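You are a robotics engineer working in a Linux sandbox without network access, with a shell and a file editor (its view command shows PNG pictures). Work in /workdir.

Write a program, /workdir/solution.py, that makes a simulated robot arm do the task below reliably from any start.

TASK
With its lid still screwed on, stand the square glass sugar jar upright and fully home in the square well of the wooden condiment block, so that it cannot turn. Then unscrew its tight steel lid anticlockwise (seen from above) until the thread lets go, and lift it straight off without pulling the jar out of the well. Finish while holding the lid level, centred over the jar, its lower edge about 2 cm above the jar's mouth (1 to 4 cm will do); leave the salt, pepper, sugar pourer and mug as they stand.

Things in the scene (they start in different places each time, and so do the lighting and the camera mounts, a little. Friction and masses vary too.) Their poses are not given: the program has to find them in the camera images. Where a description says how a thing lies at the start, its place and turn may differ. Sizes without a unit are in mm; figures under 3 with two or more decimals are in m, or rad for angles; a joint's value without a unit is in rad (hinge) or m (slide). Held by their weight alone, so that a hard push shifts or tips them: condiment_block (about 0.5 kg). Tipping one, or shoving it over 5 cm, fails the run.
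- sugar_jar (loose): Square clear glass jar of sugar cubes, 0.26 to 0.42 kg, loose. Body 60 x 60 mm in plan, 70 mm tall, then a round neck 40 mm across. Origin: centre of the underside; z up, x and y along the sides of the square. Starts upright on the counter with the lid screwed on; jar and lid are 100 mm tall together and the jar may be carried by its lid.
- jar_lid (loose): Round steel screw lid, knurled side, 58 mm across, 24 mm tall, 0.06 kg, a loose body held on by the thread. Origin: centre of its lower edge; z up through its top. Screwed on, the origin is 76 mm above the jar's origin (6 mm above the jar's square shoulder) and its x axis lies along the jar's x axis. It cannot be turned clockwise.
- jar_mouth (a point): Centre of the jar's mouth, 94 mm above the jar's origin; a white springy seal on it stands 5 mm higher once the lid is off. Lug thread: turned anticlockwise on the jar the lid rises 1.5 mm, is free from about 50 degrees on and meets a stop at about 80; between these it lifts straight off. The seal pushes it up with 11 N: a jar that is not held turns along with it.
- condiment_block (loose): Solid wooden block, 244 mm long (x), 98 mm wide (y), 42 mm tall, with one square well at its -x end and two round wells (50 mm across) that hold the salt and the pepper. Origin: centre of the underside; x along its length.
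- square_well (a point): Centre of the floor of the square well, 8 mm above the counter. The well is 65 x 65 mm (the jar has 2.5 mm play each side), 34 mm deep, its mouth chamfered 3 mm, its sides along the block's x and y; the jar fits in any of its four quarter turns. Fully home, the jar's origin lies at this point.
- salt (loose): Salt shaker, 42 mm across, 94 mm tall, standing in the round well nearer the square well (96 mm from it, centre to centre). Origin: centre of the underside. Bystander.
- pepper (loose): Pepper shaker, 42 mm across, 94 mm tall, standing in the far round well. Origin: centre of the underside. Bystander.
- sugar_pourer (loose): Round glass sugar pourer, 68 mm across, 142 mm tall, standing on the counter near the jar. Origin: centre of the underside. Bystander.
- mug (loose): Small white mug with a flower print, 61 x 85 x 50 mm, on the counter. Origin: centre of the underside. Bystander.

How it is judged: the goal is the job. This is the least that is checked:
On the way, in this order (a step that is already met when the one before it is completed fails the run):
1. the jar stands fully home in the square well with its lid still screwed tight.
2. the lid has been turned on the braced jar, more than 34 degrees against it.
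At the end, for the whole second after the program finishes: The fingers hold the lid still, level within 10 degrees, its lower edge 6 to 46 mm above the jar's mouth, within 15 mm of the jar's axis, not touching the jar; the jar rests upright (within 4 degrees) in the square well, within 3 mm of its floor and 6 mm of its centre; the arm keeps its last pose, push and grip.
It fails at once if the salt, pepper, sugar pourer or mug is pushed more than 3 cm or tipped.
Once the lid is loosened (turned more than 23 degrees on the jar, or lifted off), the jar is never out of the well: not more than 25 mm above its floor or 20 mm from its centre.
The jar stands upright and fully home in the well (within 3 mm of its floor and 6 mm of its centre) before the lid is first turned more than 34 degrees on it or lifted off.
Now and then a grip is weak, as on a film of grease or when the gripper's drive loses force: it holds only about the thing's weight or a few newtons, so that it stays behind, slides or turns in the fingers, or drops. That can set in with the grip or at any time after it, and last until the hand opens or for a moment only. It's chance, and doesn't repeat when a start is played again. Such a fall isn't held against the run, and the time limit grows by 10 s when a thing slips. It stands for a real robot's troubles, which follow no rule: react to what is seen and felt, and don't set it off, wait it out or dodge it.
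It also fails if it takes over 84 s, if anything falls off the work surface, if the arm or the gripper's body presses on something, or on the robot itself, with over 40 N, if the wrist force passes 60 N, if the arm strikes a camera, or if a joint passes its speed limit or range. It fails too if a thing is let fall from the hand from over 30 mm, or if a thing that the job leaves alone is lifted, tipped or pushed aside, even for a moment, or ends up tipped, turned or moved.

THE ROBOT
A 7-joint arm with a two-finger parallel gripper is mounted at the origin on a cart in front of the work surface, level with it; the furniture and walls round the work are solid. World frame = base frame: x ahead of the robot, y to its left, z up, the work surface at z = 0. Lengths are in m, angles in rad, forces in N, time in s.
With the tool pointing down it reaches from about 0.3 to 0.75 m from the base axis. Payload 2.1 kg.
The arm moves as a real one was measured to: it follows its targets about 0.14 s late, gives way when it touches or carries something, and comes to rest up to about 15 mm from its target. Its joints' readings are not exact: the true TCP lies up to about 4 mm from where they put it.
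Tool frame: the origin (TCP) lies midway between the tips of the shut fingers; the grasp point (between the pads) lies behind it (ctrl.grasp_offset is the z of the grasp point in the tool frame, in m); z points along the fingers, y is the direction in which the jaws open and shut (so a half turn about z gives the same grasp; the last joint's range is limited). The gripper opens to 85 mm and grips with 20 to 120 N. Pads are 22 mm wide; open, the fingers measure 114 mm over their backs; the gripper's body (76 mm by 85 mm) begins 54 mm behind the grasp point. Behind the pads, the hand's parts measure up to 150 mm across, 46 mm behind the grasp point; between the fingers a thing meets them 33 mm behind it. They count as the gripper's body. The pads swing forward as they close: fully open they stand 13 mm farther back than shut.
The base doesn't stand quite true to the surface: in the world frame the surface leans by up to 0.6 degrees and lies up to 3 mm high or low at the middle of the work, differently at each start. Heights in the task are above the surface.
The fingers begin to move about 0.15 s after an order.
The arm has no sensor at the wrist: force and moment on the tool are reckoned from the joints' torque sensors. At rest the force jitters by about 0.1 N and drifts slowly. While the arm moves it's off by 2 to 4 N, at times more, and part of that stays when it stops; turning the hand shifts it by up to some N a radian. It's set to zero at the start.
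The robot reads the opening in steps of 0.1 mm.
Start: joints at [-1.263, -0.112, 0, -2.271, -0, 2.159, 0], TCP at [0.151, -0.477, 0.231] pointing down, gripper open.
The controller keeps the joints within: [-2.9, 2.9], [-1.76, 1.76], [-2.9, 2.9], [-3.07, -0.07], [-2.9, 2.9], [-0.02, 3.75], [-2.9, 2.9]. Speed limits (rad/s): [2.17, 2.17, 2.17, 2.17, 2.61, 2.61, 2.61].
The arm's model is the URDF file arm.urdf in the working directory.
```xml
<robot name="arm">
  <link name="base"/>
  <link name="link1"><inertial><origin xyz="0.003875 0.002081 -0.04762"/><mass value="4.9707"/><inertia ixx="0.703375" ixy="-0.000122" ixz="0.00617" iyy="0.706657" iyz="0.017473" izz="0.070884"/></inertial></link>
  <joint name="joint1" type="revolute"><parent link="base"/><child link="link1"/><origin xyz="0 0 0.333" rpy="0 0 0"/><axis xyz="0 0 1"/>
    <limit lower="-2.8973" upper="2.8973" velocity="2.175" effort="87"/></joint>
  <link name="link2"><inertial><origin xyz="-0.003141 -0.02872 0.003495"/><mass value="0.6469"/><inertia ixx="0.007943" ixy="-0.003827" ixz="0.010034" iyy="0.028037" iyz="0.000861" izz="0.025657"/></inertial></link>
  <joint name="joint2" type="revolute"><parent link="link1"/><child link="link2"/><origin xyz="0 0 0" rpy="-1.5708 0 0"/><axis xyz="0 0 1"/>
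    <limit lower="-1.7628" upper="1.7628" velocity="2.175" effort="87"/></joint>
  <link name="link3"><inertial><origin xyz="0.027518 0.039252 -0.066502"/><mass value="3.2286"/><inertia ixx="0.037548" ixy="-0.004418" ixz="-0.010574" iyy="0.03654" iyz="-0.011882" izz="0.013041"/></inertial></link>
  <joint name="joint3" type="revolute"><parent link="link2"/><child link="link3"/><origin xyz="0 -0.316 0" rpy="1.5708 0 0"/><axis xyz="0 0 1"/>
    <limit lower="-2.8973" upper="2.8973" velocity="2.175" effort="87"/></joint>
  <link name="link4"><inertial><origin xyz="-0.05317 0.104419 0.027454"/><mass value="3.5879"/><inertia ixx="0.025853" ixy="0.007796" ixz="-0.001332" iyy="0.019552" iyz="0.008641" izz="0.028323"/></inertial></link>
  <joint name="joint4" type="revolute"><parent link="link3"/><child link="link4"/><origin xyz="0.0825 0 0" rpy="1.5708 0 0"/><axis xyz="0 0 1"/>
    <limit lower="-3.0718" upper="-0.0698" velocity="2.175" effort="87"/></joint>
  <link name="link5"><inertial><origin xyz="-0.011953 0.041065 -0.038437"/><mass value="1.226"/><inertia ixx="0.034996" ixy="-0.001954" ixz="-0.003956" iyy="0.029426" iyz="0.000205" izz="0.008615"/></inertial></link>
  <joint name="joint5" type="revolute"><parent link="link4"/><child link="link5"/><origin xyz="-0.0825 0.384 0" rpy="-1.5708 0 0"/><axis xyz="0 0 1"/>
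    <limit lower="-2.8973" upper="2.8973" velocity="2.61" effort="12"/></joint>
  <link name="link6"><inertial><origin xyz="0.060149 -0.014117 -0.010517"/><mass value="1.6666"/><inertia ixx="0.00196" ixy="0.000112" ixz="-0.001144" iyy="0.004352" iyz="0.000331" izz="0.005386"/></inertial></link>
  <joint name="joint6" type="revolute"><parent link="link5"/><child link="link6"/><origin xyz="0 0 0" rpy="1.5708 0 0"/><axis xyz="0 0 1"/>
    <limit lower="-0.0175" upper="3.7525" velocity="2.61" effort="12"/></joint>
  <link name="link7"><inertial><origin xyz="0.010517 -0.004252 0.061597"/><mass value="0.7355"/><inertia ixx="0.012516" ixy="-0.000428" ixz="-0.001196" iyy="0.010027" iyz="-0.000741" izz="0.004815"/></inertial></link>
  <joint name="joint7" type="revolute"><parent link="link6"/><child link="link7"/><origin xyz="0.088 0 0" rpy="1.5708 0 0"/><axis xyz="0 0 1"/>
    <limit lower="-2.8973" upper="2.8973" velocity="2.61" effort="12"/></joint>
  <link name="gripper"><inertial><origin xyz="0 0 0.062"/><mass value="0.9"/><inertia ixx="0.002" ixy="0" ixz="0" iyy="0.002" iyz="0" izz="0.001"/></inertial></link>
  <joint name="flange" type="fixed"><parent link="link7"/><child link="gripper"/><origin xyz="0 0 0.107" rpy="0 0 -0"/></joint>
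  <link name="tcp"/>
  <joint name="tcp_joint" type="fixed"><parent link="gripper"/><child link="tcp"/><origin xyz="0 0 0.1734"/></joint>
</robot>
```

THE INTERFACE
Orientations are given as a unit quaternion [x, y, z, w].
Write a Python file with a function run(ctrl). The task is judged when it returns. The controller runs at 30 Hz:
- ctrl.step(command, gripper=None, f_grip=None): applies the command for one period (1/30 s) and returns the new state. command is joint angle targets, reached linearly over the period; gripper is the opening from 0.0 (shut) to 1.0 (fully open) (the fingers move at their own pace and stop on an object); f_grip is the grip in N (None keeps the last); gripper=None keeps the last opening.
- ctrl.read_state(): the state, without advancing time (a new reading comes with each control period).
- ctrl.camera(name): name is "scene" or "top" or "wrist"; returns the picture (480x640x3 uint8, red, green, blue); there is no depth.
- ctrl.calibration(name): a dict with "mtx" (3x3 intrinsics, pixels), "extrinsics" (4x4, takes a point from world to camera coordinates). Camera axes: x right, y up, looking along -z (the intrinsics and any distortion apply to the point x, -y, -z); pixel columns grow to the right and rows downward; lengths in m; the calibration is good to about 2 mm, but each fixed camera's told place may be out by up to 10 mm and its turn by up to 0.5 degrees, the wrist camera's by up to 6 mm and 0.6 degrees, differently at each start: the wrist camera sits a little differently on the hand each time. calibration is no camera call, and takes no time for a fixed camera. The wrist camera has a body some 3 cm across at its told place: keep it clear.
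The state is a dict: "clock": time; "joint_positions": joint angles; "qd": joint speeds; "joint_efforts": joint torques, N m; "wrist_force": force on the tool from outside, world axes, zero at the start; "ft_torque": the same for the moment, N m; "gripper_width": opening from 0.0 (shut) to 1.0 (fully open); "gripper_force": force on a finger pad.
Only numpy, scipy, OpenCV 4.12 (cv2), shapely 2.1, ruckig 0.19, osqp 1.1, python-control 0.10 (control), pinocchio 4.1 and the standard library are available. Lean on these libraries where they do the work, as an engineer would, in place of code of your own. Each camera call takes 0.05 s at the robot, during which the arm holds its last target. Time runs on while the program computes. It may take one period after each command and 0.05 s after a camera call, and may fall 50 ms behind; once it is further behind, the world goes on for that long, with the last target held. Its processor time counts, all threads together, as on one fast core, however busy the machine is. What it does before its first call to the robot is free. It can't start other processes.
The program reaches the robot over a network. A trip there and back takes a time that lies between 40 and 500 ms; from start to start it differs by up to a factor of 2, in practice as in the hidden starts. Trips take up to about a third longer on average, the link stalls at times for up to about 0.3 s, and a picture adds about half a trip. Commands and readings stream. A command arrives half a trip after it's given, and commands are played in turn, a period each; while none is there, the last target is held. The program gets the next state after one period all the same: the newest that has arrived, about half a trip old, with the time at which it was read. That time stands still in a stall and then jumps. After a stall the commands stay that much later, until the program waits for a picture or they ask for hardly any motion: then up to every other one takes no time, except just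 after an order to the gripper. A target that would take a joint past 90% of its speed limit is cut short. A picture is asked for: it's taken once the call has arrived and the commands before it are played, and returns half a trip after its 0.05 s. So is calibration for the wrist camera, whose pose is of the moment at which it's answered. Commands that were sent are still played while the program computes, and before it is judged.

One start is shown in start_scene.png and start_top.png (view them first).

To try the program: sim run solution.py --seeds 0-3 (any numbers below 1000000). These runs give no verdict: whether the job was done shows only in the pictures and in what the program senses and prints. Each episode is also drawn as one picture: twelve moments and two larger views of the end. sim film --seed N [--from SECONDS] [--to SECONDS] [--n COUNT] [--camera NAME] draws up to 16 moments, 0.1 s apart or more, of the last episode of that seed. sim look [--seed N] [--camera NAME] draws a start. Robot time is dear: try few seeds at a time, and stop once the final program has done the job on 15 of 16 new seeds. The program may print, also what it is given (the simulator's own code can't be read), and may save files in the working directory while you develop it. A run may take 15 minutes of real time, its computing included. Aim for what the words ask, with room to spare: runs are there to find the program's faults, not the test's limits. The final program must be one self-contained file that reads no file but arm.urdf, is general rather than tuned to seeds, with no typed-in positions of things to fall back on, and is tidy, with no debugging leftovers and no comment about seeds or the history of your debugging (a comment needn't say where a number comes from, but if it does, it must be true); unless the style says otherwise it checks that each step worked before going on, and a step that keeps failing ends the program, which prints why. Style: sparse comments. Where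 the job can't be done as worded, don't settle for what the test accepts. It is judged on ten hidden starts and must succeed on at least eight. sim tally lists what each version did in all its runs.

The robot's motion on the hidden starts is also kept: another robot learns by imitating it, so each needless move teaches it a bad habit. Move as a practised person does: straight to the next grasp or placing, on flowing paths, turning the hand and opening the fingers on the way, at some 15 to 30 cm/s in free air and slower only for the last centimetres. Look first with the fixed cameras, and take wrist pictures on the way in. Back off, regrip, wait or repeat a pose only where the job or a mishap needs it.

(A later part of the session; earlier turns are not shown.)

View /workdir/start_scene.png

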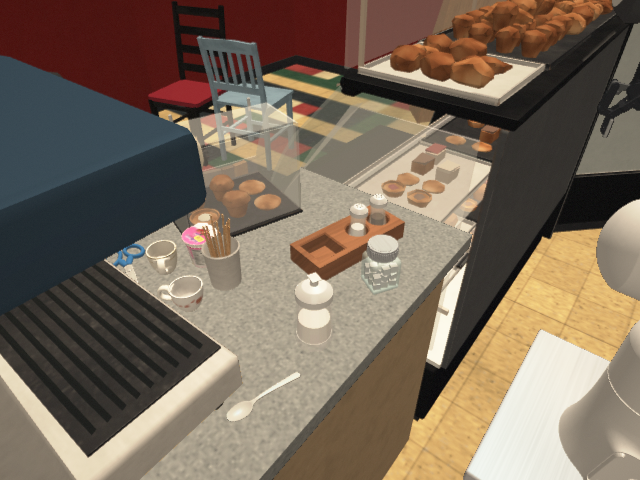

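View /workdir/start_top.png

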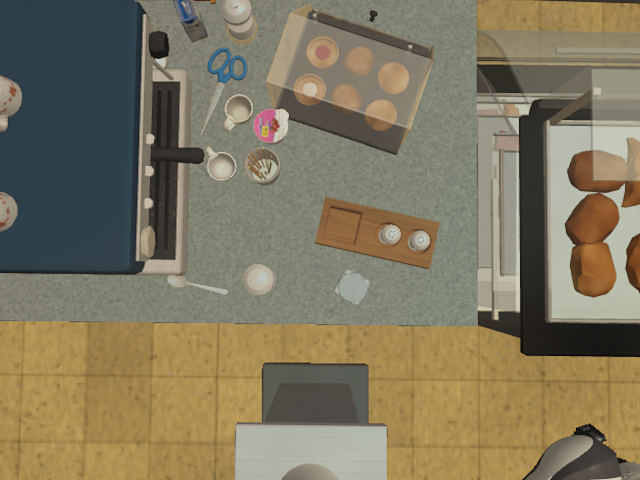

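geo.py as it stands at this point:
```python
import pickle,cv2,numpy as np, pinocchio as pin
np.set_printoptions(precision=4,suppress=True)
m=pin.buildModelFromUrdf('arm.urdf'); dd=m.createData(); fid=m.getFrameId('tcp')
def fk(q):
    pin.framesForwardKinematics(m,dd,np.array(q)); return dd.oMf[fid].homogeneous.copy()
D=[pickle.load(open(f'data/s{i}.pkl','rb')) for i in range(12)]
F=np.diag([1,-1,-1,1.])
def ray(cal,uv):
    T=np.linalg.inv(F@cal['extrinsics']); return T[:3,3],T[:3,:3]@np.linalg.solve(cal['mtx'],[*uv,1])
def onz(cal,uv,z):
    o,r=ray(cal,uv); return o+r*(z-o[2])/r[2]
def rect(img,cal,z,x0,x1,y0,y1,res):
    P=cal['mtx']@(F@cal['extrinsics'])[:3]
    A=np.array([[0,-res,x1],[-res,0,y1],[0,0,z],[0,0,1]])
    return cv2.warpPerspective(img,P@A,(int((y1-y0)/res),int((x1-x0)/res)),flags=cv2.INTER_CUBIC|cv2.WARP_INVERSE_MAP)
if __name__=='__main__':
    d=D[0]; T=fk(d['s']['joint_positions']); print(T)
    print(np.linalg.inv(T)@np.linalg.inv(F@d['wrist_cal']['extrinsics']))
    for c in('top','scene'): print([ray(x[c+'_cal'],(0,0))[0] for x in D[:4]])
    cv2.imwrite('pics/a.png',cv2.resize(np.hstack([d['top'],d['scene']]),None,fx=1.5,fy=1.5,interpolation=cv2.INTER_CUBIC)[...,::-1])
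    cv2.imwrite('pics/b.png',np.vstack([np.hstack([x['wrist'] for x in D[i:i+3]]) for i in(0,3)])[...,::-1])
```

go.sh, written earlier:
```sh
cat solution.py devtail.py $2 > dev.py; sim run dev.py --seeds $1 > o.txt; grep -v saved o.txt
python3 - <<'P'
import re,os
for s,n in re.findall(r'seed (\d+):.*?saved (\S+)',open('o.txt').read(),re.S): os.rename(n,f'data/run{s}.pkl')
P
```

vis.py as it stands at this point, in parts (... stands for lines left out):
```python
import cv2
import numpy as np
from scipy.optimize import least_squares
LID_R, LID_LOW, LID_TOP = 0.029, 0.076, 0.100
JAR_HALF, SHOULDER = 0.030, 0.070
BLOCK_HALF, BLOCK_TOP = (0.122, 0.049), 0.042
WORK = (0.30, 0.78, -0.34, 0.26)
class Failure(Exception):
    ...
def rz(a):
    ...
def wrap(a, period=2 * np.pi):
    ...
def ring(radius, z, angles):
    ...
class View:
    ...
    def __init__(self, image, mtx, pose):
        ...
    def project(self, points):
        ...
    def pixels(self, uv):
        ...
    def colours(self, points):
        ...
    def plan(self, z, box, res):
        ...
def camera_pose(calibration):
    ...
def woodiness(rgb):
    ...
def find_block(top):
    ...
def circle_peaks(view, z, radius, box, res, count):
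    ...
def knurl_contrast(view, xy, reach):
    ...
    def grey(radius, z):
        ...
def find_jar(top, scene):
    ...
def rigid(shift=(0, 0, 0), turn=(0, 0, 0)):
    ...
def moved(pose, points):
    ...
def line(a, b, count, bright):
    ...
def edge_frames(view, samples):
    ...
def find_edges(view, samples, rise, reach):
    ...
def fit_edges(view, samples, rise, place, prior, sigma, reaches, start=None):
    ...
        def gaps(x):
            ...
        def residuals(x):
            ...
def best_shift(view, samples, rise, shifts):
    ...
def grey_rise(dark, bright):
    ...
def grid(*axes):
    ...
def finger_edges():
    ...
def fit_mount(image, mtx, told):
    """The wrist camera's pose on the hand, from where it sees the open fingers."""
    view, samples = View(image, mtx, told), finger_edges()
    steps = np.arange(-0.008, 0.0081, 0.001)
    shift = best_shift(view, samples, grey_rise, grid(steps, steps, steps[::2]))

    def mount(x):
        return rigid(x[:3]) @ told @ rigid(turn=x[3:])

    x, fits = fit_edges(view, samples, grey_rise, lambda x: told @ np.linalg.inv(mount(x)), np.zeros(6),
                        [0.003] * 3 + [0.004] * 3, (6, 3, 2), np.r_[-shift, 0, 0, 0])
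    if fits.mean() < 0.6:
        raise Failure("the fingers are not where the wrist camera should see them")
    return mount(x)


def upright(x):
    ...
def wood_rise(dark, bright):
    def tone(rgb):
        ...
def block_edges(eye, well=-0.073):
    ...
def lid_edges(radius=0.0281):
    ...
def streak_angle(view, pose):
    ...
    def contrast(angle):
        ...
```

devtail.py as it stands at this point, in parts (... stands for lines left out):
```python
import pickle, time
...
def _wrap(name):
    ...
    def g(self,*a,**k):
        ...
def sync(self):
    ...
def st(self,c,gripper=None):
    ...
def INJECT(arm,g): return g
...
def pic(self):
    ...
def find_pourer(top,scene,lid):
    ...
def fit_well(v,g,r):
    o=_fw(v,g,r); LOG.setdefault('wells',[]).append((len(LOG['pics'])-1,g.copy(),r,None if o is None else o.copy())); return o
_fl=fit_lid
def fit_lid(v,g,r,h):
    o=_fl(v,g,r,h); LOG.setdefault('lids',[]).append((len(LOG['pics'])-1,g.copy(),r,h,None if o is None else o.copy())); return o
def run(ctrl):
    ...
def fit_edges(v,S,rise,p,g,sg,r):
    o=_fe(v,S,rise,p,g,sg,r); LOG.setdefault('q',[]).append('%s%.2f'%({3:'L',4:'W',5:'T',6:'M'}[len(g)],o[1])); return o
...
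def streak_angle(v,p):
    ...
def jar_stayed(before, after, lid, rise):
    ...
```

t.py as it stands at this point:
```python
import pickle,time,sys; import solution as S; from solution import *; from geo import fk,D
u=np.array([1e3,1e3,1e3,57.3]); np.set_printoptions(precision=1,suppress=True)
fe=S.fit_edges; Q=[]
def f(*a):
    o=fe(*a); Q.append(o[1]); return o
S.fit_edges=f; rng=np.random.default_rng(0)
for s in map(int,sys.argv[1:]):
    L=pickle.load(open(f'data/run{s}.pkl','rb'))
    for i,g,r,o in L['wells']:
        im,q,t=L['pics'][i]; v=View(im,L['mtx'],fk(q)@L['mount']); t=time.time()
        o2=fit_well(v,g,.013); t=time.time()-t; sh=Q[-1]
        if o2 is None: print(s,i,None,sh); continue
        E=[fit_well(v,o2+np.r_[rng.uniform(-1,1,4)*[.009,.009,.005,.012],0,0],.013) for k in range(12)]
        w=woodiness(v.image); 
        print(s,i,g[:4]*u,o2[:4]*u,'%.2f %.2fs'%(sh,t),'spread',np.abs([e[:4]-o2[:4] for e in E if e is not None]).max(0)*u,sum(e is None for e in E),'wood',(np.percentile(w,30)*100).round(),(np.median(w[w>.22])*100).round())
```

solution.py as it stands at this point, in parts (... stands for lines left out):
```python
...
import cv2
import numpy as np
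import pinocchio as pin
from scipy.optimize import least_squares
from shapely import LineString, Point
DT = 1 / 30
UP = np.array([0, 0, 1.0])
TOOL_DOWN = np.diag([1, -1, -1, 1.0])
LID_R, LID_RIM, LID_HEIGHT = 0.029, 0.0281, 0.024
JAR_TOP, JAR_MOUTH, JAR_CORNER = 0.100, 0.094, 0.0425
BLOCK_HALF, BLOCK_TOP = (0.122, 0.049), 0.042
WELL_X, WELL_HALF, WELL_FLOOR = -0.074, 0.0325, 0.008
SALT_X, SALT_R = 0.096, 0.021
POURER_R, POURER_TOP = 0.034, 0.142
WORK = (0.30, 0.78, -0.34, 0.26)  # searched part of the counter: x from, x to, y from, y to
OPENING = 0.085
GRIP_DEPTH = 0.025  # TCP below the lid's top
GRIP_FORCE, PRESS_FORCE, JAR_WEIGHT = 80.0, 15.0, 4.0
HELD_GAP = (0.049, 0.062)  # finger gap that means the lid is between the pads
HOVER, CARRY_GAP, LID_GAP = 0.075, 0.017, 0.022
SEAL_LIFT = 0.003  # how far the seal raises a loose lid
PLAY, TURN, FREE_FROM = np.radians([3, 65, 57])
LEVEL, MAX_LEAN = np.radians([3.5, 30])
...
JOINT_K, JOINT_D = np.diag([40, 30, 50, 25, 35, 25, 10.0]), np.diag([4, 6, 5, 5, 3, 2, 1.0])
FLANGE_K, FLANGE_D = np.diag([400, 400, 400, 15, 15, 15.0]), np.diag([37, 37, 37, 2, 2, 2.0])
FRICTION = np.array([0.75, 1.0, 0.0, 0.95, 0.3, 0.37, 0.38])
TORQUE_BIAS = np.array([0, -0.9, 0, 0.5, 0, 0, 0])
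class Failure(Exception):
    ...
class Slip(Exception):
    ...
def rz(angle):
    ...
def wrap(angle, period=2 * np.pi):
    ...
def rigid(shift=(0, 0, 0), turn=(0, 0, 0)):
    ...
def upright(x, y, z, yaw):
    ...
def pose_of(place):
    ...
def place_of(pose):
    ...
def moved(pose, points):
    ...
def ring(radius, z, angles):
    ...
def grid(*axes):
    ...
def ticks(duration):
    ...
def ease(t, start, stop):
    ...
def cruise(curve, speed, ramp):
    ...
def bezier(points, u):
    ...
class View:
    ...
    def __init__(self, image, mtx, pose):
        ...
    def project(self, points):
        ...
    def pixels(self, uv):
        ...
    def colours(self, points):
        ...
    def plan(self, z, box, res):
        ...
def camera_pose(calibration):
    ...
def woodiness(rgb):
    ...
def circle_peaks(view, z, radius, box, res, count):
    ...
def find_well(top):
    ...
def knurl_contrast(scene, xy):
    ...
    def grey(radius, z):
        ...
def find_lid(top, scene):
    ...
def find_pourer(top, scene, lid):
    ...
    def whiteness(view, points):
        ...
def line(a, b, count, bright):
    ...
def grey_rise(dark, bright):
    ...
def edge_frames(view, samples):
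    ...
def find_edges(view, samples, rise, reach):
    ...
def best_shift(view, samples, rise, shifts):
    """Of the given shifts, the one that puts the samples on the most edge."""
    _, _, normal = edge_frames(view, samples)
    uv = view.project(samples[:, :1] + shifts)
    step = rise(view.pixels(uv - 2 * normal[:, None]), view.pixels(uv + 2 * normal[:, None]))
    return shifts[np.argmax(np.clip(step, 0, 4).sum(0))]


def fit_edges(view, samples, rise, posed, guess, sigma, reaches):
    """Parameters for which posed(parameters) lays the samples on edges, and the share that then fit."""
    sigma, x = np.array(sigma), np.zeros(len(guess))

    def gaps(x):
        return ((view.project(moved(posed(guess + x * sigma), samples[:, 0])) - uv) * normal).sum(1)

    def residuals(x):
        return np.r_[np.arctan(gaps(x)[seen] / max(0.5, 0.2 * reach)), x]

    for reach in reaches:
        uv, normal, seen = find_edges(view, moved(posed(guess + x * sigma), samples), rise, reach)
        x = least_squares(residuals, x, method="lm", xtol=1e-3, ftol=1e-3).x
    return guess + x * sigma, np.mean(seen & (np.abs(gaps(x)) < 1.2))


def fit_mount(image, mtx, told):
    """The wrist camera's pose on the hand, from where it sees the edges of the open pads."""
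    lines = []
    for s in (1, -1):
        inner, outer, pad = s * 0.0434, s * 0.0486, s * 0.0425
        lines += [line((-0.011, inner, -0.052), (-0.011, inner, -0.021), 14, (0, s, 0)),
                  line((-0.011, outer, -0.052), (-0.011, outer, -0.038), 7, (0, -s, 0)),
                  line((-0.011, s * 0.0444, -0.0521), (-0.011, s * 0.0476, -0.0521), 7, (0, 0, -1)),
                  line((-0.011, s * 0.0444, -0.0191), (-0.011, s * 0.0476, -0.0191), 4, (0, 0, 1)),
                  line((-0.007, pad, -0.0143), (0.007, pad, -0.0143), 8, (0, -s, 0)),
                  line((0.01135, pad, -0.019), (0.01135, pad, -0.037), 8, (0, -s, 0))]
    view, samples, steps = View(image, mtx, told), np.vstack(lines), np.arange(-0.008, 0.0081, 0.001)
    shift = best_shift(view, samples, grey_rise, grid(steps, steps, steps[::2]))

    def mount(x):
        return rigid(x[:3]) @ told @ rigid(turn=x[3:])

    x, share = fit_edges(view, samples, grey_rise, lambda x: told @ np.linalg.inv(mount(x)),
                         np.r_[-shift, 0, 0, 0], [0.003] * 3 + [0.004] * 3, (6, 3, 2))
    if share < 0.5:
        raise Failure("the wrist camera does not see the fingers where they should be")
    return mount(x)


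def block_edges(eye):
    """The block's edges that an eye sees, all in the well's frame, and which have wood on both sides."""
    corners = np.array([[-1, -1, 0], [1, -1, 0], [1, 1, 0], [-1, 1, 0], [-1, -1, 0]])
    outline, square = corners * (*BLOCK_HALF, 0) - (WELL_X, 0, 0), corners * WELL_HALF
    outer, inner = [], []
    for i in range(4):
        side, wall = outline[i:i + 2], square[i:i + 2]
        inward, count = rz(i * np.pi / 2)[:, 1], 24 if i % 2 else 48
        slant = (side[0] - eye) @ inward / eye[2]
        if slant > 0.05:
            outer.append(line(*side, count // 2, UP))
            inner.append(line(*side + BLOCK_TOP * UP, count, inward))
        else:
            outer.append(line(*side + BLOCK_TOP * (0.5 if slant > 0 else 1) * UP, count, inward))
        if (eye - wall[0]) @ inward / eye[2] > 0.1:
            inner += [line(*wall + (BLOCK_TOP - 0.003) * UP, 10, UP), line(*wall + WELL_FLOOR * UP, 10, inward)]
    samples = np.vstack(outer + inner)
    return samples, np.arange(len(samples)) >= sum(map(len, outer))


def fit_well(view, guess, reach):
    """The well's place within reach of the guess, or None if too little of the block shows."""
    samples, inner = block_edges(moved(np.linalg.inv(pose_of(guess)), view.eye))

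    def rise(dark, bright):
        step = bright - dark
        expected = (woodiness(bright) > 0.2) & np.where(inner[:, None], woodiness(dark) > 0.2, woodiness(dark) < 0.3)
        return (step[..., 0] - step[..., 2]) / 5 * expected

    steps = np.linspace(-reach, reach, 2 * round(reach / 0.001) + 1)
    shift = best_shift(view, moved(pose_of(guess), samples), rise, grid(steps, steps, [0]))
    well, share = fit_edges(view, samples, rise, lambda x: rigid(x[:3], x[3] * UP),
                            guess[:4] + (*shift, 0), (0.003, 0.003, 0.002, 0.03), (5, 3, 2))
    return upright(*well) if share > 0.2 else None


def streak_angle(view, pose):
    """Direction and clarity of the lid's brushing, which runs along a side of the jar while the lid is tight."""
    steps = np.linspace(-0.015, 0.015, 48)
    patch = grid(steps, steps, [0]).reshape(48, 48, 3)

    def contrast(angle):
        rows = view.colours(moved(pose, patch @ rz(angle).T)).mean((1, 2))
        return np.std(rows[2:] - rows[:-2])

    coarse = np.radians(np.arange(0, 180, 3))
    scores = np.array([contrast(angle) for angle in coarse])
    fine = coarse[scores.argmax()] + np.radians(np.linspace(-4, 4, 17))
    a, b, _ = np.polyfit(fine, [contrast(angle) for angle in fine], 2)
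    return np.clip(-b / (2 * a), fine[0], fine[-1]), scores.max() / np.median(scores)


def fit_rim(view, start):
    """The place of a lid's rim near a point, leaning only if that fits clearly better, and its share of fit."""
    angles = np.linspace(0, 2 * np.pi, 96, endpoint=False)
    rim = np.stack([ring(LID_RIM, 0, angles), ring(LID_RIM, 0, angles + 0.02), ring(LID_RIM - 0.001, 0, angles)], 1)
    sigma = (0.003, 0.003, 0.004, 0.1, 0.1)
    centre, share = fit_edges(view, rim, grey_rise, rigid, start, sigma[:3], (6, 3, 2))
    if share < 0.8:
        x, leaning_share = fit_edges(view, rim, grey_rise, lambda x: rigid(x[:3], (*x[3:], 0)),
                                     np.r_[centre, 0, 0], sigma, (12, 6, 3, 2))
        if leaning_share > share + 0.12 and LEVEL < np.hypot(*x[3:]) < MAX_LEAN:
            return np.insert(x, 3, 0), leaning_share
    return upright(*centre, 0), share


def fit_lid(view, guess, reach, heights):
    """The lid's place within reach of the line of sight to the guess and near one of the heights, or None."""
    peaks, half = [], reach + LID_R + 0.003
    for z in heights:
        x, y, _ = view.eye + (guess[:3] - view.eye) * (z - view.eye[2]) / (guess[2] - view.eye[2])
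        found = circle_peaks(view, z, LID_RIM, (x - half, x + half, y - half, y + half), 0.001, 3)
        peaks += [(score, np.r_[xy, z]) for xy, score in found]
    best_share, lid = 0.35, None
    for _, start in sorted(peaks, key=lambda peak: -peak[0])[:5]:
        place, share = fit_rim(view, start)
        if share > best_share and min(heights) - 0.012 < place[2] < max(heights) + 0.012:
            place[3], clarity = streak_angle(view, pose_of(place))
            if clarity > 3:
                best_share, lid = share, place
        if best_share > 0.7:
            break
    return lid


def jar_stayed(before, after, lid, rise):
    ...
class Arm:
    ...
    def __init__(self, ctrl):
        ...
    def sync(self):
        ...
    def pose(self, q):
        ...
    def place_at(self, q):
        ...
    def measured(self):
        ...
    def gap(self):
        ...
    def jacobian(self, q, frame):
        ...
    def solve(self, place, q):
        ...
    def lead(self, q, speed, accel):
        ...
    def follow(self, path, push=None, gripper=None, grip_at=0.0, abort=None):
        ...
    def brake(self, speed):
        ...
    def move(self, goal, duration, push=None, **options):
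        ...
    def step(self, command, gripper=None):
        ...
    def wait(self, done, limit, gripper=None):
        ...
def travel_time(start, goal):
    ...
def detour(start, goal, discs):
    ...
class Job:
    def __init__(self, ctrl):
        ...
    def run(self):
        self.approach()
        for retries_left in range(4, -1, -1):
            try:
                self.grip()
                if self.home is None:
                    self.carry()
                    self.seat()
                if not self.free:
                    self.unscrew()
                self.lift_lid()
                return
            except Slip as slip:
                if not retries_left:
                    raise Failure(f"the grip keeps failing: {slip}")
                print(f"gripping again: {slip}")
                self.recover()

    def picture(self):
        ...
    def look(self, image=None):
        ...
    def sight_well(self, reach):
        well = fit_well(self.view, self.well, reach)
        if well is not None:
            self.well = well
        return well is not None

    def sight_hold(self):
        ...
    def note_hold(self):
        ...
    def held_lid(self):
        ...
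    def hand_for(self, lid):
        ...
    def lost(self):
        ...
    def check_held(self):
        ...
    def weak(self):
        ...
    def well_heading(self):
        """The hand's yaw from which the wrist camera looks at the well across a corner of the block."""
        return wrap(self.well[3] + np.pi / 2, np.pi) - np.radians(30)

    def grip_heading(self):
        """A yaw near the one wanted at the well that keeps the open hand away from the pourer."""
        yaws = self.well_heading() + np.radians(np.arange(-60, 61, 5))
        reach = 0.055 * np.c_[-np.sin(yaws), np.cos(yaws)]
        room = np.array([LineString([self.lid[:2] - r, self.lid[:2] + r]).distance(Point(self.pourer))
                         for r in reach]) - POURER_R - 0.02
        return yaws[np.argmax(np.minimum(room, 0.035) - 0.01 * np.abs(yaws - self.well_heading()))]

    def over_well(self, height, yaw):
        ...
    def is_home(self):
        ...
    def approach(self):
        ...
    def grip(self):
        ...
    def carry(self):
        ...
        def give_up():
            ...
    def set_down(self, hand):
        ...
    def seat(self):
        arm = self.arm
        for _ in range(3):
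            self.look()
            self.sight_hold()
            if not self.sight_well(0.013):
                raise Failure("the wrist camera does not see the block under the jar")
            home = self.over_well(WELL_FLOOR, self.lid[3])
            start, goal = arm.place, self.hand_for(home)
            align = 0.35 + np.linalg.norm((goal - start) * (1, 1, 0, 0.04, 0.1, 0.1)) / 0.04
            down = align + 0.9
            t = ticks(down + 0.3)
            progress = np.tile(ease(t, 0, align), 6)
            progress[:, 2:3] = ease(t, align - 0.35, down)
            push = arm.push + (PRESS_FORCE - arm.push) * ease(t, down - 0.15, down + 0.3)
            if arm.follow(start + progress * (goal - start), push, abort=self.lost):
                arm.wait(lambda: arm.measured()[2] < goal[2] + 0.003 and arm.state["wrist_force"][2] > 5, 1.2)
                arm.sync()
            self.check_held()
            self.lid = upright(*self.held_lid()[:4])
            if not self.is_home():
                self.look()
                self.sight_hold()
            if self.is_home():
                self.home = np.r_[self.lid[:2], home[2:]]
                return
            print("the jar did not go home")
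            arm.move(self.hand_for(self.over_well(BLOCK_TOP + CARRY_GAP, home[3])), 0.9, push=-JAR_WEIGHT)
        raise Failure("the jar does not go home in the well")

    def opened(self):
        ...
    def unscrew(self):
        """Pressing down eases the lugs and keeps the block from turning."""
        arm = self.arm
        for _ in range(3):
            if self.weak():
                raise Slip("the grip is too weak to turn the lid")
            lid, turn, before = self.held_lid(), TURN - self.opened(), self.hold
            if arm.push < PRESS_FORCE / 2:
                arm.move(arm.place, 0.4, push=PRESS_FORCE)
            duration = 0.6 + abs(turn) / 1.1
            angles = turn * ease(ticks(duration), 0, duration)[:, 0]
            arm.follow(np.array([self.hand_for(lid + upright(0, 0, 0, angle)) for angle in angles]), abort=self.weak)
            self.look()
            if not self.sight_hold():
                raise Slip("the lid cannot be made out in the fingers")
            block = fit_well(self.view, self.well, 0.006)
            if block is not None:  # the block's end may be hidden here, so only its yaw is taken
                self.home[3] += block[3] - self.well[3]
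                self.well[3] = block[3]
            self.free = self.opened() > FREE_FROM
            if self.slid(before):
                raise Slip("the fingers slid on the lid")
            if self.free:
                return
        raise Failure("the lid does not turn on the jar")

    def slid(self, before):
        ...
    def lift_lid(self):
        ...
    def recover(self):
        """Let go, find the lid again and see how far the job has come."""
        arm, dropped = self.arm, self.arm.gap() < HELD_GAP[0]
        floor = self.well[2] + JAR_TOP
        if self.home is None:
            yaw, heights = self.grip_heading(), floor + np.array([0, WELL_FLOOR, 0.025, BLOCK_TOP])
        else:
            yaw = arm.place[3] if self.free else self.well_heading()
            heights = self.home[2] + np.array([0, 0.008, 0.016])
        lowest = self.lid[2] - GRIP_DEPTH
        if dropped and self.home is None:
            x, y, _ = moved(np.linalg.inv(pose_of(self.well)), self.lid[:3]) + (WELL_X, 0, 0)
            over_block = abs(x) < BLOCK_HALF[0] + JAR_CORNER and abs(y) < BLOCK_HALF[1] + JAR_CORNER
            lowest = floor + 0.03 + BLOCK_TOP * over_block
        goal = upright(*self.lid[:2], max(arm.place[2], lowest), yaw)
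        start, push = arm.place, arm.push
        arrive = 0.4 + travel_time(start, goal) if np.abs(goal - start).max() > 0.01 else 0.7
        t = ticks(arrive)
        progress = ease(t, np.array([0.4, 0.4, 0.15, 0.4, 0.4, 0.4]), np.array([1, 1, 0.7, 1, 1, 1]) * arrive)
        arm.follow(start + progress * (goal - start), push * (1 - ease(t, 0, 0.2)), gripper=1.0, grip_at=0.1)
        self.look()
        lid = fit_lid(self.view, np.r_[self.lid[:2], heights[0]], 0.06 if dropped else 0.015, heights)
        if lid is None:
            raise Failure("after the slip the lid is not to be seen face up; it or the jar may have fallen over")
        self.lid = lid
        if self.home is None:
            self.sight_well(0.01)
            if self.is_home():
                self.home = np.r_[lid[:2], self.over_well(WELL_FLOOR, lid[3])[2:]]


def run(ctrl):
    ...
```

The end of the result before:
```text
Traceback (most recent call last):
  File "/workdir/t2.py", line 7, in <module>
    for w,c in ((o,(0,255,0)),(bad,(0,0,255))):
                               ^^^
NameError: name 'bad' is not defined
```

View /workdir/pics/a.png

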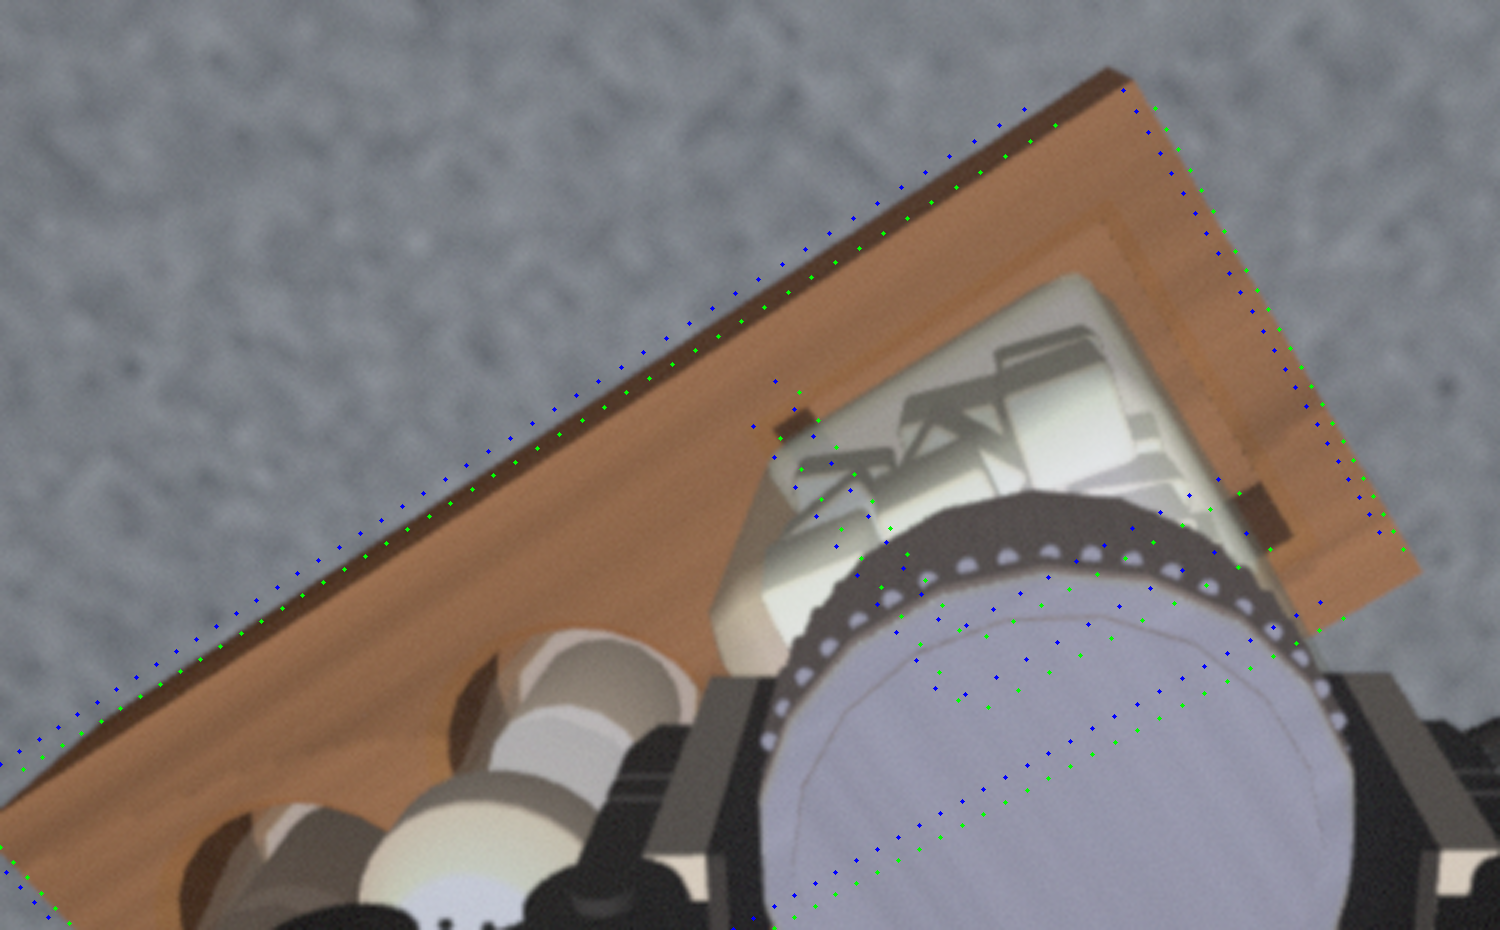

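```bash
cd /workdir; cat > ed.py <<'E'
s=open('solution.py').read()
def rep(a,b):
    global s
    assert s.count(a)==1,(s.count(a),a); s=s.replace(a,b)
def between(a,b,new):
    global s
    i=s.index(a); j=s.index(b,i) if b else len(s); s=s[:i]+new+s[j:]
between("    steps = np.linspace(-reach, reach, 2 * round","    return upright(*well) if",'''    steps, well = np.linspace(-reach, reach, 2 * round(reach / 0.0013) + 1), guess[:4]
    for _ in range(2):  # the second search has the better height and yaw of the first
        start = upright(*guess[:2], *well[2:])
        shift = best_shift(view, moved(pose_of(start), samples), rise, grid(steps, steps, [0]))
        well, share = fit_edges(view, samples, rise, lambda x: rigid(x[:3], x[3] * UP),
                                start[:4] + (*shift, 0), (0.003, 0.003, 0.002, 0.03), (5, 3, 2))
''')
rep("np.pi) - np.radians(30)","np.pi) - np.radians(45)")
rep('''        yaws = self.well_heading() + np.radians(np.arange(-60, 61, 5))''','''        yaws = np.radians(np.arange(-65, 31, 5))  # the wrist camera stays on the robot's side''')
open('solution.py','w').write(s)
E
python3 ed.py; python3 t.py 1 2 3 4;  sed 's/__PLAN__/dict(seat=(12,22),unscrew=(22,34),lift_lid=(26,35))/' inj.py > i1.py; bash go.sh 4 i1.py; python3 show.py 4
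```

View /workdir/pics/a.png

View /workdir/pics/b.png

```text
1 0 None 0.06363636363636363
1 1 [588.8 -73.9   0.  -77.1] [592.4 -74.3  -1.2 -77. ] 0.53 0.04s spread [0.  0.  0.1 0. ] 0 wood 4.0 36.0
1 2 [592.4 -74.3  -1.2 -77. ] [590.8 -72.7  -1.4 -77. ] 0.34 0.04s spread [0. 0. 0. 0.] 0 wood 4.0 36.0
2 0 [ 601.3  -50.6    0.  -102. ] [ 603.   -50.4   -2.2 -101.8] 0.71 0.03s spread [0. 0. 0. 0.] 0 wood 1.0 32.0
2 1 [ 603.   -50.4   -2.2 -101.8] [ 602.7  -49.8   -1.  -101.6] 0.43 0.03s spread [0.5 1.  1.2 0.1] 0 wood 1.0 35.0
2 2 [ 602.4  -48.7   -0.1 -101.6] [ 602.9  -49.1   -1.4 -101.7] 0.42 0.03s spread [1.6 2.7 7.1 0. ] 0 wood 1.0 34.0
3 0 [574.6 -25.    0.  -87.6] [575.7 -22.9  -2.7 -87.7] 0.54 0.05s spread [0. 0. 0. 0.] 0 wood 6.0 32.0
3 1 [575.6 -22.8  -2.6 -87.7] [575.7 -22.9  -2.7 -87.7] 0.48 0.03s spread [0. 0. 0. 0.] 0 wood 6.0 32.0
3 2 [575.7 -22.9  -2.7 -87.7] [577.8 -35.9  -1.8 -87.6] 0.30 0.03s spread [ 0.9 21.7  0.1  0. ] 0 wood 6.0 36.0
3 3 [577.2 -21.8  -1.7 -87.6] [575.7  -8.8  -2.6 -87.6] 0.32 0.04s spread [ 0.5 11.4  0.   0. ] 2 wood 6.0 35.0
4 0 None 0.0
4 1 [ 643.1  -77.2    3.4 -102.4] [ 649.1  -75.9    3.3 -101.9] 0.52 0.03s spread [0.  0.1 0.1 0. ] 0 wood -4.0 29.0
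seed 4: ran (21.67 s, 0.34 s of it while the program computed)
  peaks (forces smoothed over 0.04 s; joint_speed as a share of its limit): {'wrist_N': 16.68, 'joint_speed': 0.45}
  printed:
    approach  t=4.9 lid [454.7 117.  103.3 169.7   0.    0. ] well [ 643.   -77.3    3.3 -102.4    0.     0. ] held None F [2.  0.1 0.1] open None
    grip      t=6.7 lid [454.7 117.  103.3 169.7   0.    0. ] well [ 643.   -77.3    3.3 -102.4    0.     0. ] held [   1.     0.    23.3 -135.5   -0.2    0.1] F [ 2.2 -1.8  3. ] open None
    gripping again: the lid left the fingers
    recover   t=8.6 lid [458.7 119.7 102.9  -0.6   0.    0. ] well [ 643.   -77.3    3.3 -102.4    0.     0. ] held [   1.     0.    23.3 -135.5   -0.2    0.1] F [ 3.5  2.2 -1. ] open None
    grip      t=10.1 lid [458.7 119.7 102.9  -0.6   0.    0. ] well [ 643.   -77.3    3.3 -102.4    0.     0. ] held [-0.5  0.  24.  54.3 -0.1  0. ] F [ 2.5 -0.1  1.1] open None
    seat      t=14.7 lid [651.5 -75.6 163.8 -12.4   0.    0. ] well [ 648.6  -76.     2.9 -101.9    0.     0. ] held [-0.2 -0.1 24.9 54.2 -0.1  0.1] F [-3.8 -0.8 11.8] open None
    gripping again: the lid left the fingers
    recover   t=16.7 lid [668.8 -76.2 112.3 170.7   0.    0. ] well [ 648.6  -76.     2.9 -101.9    0.     0. ] held [-0.2 -0.1 24.9 54.2 -0.1  0.1] F [ 0.  -0.7 -0.6] open None
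    grip      t=18.5 lid [668.8 -76.2 112.3 170.7   0.    0. ] well [ 648.6  -76.     2.9 -101.9    0.     0. ] held [  -0.6    0.    24.6 -134.7    0.1    0.2] F [ 0.7 -0.   4.2] open None
    seat      t=20.2 lid [651.1 -74.2 159.6 168.4   0.    0. ] well [ 648.6  -76.     2.9 -101.9    0.     0. ] held [  -0.1   -0.    24.1 -134.6    0.     0.2] F [ 1.6  1.8 -3. ] open None
    stopped: the wrist camera does not see the block under the jar
    err [1.3 0.4 1.6] [1.2 2.1 1.7] [-0.1  0.9  1.3] [1.3 0.3 1. ] [1.  1.5 0.6] [ 1.2 -0.9 -1.2] [ 0.9 -0.2  0.4] [ 2.2  2.3 -1.8]
    fits M1.00 L1.00 c6 W0.00 W0.00 L1.00 c6 W0.00 W0.00 L0.81 c7 W0.43 W0.43 L0.97 c7 W0.38 W0.19 L0.91 c7 W0.09 W0.08
seed 4 drawn, picture: /workdir/pics/film_19_4.png
1 run
```

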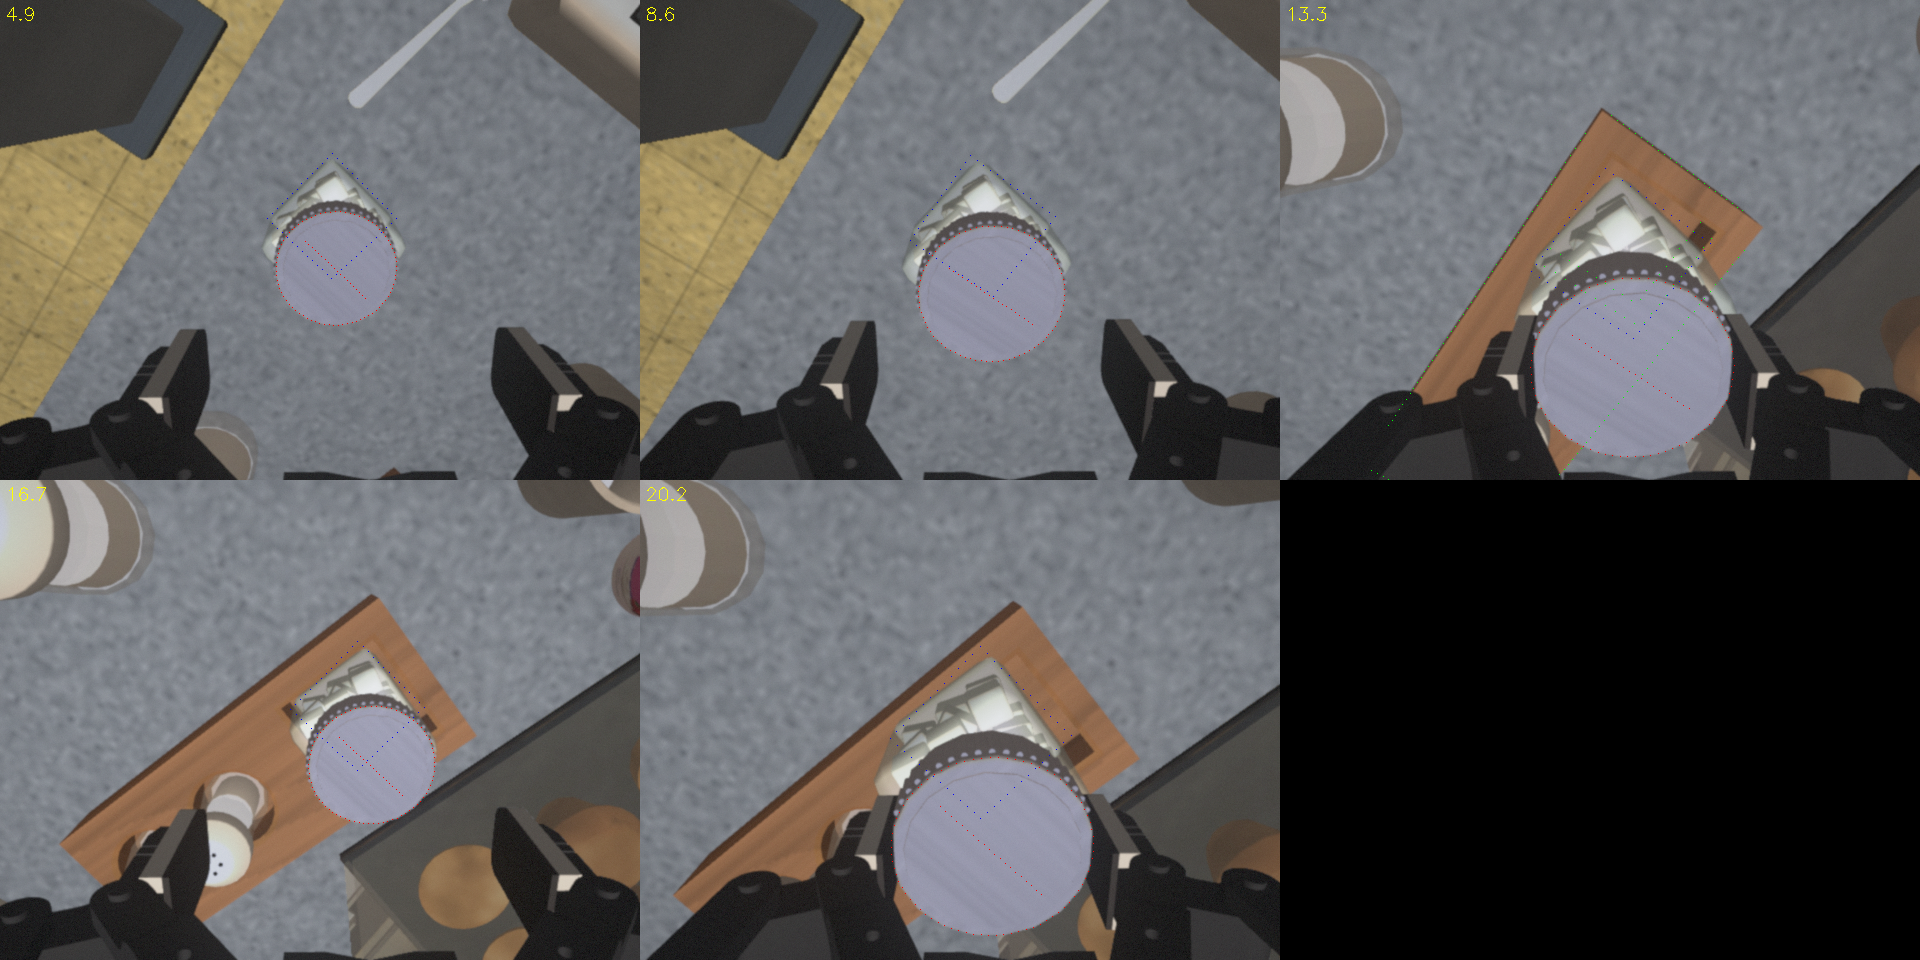

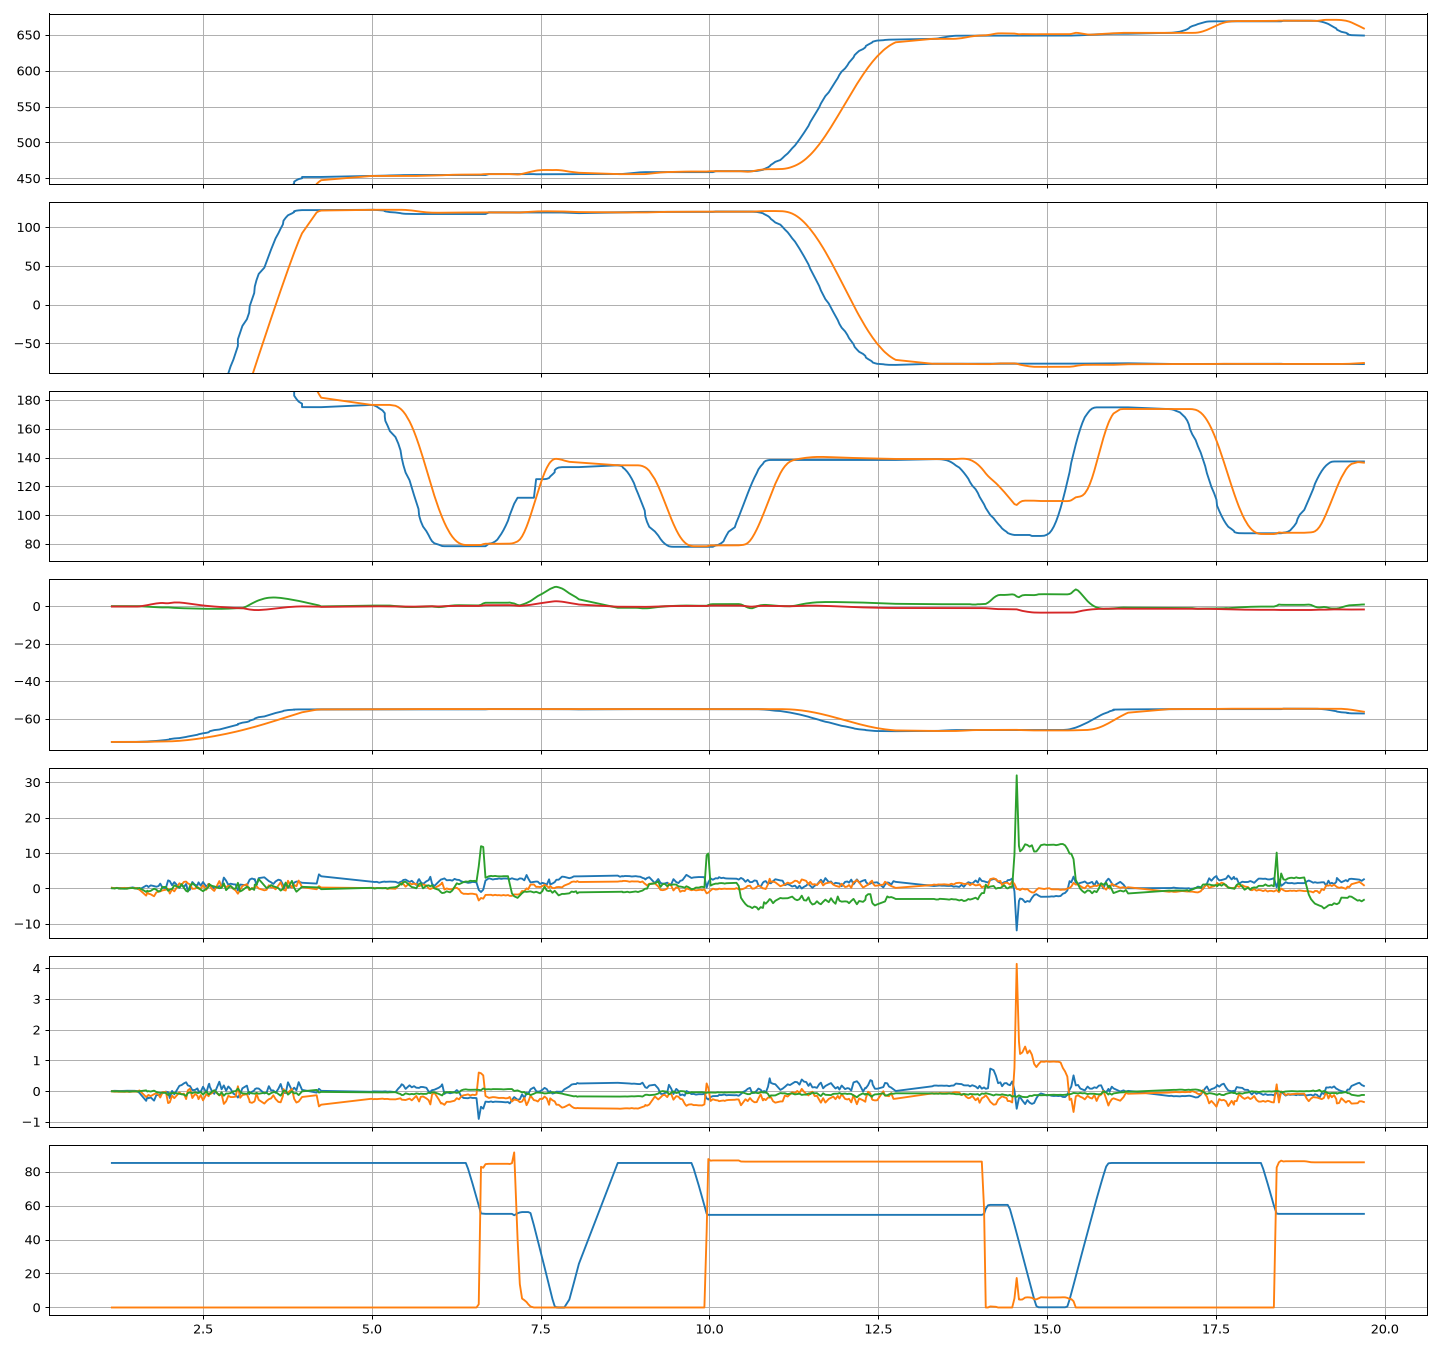

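```bash
cd /workdir; cat > ed.py <<'E'
s=open('solution.py').read()
def rep(a,b):
    global s
    assert s.count(a)==1,(s.count(a),a); s=s.replace(a,b)
def between(a,b,new):
    global s
    i=s.index(a); j=s.index(b,i) if b else len(s); s=s[:i]+new+s[j:]
rep('''the one that puts the samples on the most edge."""''','''the one that puts the samples on the most edge, and how much that is."""''')
rep('''    return shifts[np.argmax(np.clip(step, 0, 4).sum(0))]''','''    scores = np.tanh(np.maximum(step, 0) / 5).sum(0)
    return shifts[scores.argmax()], scores.max()''')
rep("shift = best_shift(view, samples, grey_rise","shift, _ = best_shift(view, samples, grey_rise")
rep("and the share that then fit.","and which samples then fit.")
rep("np.mean(seen & (np.abs(gaps(x)) < 1.2))","seen & (np.abs(gaps(x)) < 1.2)")
rep('''    x, share = fit_edges(view, samples, grey_rise, lambda x: told @ np.linalg.inv(mount(x)),
                         np.r_''','''    x, fits = fit_edges(view, samples, grey_rise, lambda x: told @ np.linalg.inv(mount(x)),
                        np.r_''')
rep("    if share < 0.5:\n","    if fits.mean() < 0.5:\n")
between("    centre, share = fit_edges(view, rim","def fit_lid",'''    centre, fits = fit_edges(view, rim, grey_rise, rigid, start, sigma[:3], (6, 3, 2))
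    if fits.mean() < 0.7:
        x, leaning = fit_edges(view, rim, grey_rise, lambda x: rigid(x[:3], (*x[3:], 0)),
                               np.r_[centre, 0, 0], sigma, (12, 6, 3, 2))
        if leaning.mean() > fits.mean() + 0.12 and LEVEL < np.hypot(*x[3:]) < MAX_LEAN:
            return np.insert(x, 3, 0), leaning.mean()
    return upright(*centre, 0), fits.mean()


''')
between("def fit_well","def streak_angle",'''def wood_rise(inner):
    """Rates steps up to brighter wood: from wood for the inner samples, from anything else for the rest."""
    def rise(dark, bright):
        step, behind = bright - dark, woodiness(dark)
        expected = (woodiness(bright) > 0.2) & np.where(inner[:, None], behind > 0.2, behind < 0.3)
        return (step[..., 0] - step[..., 2]) / 5 * expected
    return rise


def fit_well(view, guess, reach):
    """The well's place within reach of the guess, and whether the block's sides and its ends were seen."""
    samples, inner = block_edges(moved(np.linalg.inv(pose_of(guess)), view.eye))
    ends = np.abs(samples[:, 1, 1] - samples[:, 0, 1]) > 0.0005
    steps = np.arange(-reach, reach, 0.0005)[:, None]

    def search(x, chosen, axis):
        shift, score = best_shift(view, moved(posed(x), samples[chosen]), wood_rise(inner[chosen]),
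                                  steps * rz(x[3])[:, axis])
        return score, x + (*shift, 0)

    def posed(x):
        return rigid(x[:3], x[3] * UP)

    turns = np.arange(-5 * reach, 5 * reach, 0.01)
    _, well = max((search(guess[:4] + (0, 0, 0, turn), ~ends, 1) for turn in turns), key=lambda found: found[0])
    _, well = search(well, ends, 0)
    samples, inner = block_edges(moved(np.linalg.inv(posed(well)), view.eye))
    ends = np.abs(samples[:, 1, 1] - samples[:, 0, 1]) > 0.0005
    well, fits = fit_edges(view, samples, wood_rise(inner), posed, well, (0.003, 0.003, 0.002, 0.03), (6, 3, 2))
    return upright(*well), fits[~ends].sum() >= 25, fits[ends].sum() >= 7


''')
rep("and which have wood on both sides.","which have wood on both sides and which run across it.") if False else None
rep('''    """The block's edges that an eye sees, all in the well's frame, and which have wood on both sides."""
    corners''','''    """The block's edges that an eye sees, in the well's frame; which are wood on wood; which run across it."""
    corners''')
rep("    return samples, np.arange(len(samples)) >= sum(map(len, outer))","    across = np.abs(samples[:, 1, 1] - samples[:, 0, 1]) > 0.0005\n    return samples, np.arange(len(samples)) >= sum(map(len, outer)), across")
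s=s.replace("samples, inner = block_edges","samples, inner, ends = block_edges").replace("    ends = np.abs(samples[:, 1, 1] - samples[:, 0, 1]) > 0.0005\n","")
rep('''        well = fit_well(self.view, self.well, reach)
        if well is not None:
            self.well = well
        return well is not None
''','''        well, sides_seen, ends_seen = fit_well(self.view, self.well, reach)
        if sides_seen and ends_seen:
            self.well = well
        return sides_seen and ends_seen
''')
rep('''            block = fit_well(self.view, self.well, 0.006)
            if block is not None:  # the block's end may be hidden here, so only its yaw is taken
''','''            block, sides_seen, _ = fit_well(self.view, self.well, 0.02)
            if sides_seen:  # the block's end may be hidden here, so only its yaw is taken
''')
rep("if not self.sight_well(0.013):","if not (self.sight_well(0.013) or self.sight_well(0.04)):")
rep('''        if self.home is None:
            self.sight_well(0.01)''','''        if self.home is None:
            self.sight_well(0.04)  # a falling jar can shift the block''')
open('solution.py','w').write(s)
s=open('devtail.py').read()
s=s.replace("None if o is None else o.copy())); return o\n_fl","o[0].copy() if o[1] else None)); LOG['q'].append('%d%d'%o[1:]); return o\n_fl").replace("[len(g)],o[1])","[len(g)],o[1].mean())")
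open('devtail.py','w').write(s)
E
cp data/run4.pkl data/run1004.pkl; python3 ed.py
cat > t.py <<'E'
import pickle,time,sys; import solution as S; from solution import *; from geo import fk,D
u=np.array([1e3,1e3,1e3,57.3]); np.set_printoptions(precision=1,suppress=True)
fe=S.fit_edges; Q=[]
def f(*a):
    o=fe(*a); e=np.abs(a[1][:,1,1]-a[1][:,0,1])>.0005; Q.append((int(o[1][~e].sum()),int(o[1][e].sum()))); return o
S.fit_edges=f; rng=np.random.default_rng(0)
for s in map(int,sys.argv[1:]):
    L=pickle.load(open(f'data/run{s}.pkl','rb'))
    for i,g,r,o in L['wells']:
        im,q,t=L['pics'][i]; v=View(im,L['mtx'],fk(q)@L['mount']); t=time.time()
        o2,a,b=fit_well(v,g,.04); t=time.time()-t; sh=Q[-1]
        if not(a and b): print(s,i,a,b,sh); continue
        E=[fit_well(v,o2+np.r_[rng.uniform(-1,1,4)*[.009,.009,.005,.012],0,0],.013) for k in range(25)]
        print(s,i,g[:4]*u,o2[:4]*u,sh,'%.2fs'%(t),'spread',np.abs([e[0][:4]-o2[:4] for e in E if e[1] and e[2]]+[np.zeros(4)]).max(0)*u,sum(not(e[1] and e[2]) for e in E))
E
python3 t.py 1 2 3 1004
```

```text
1 0 False False (9, 5)
1 1 [588.8 -73.9   0.  -77.1] [592.4 -74.3  -1.1 -77. ] (84, 26) 0.17s spread [0.  0.  0.1 0. ] 0
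1 2 [592.4 -74.3  -1.2 -77. ] [590.8 -72.7  -1.4 -77. ] (55, 7) 0.24s spread [0.6 2.2 3.7 0. ] 0
2 0 [ 601.3  -50.6    0.  -102. ] [ 603.   -50.4   -2.2 -101.8] (98, 50) 0.23s spread [0. 0. 0. 0.] 0
2 1 [ 603.   -50.4   -2.2 -101.8] [ 602.7  -49.8   -1.1 -101.6] (56, 24) 0.07s spread [0.  0.  0.2 0. ] 0
2 2 [ 602.4  -48.7   -0.1 -101.6] [ 602.9  -49.1   -1.4 -101.7] (73, 14) 0.15s spread [0. 0. 0. 0.] 0
3 0 [574.6 -25.    0.  -87.6] [575.7 -22.8  -2.6 -87.7] (66, 52) 0.13s spread [0.2 0.1 0.3 0. ] 0
3 1 [575.6 -22.8  -2.6 -87.7] [575.7 -22.9  -2.7 -87.7] (57, 49) 0.11s spread [0.1 0.1 0.2 0. ] 0
3 2 [575.7 -22.9  -2.7 -87.7] [577.2 -21.8  -1.7 -87.6] (66, 16) 0.12s spread [0.  0.  0.1 0. ] 0
3 3 True False (52, 1)
1004 0 False False (1, 0)
1004 1 False False (0, 0)
1004 2 [ 643.   -77.3    3.3 -102.4] [ 648.6  -76.     2.7 -101.9] (55, 24) 0.10s spread [0.  0.  0.2 0. ] 0
1004 3 [ 648.6  -76.     2.9 -101.9] [ 667.3  -75.1    2.1 -107.8] (103, 29) 0.11s spread [0.1 0.1 0.3 0. ] 0
1004 4 [ 648.6  -76.     2.9 -101.9] [ 667.7  -75.2    1.8 -107.8] (83, 24) 0.11s spread [0.  0.  0.1 0. ] 0
```

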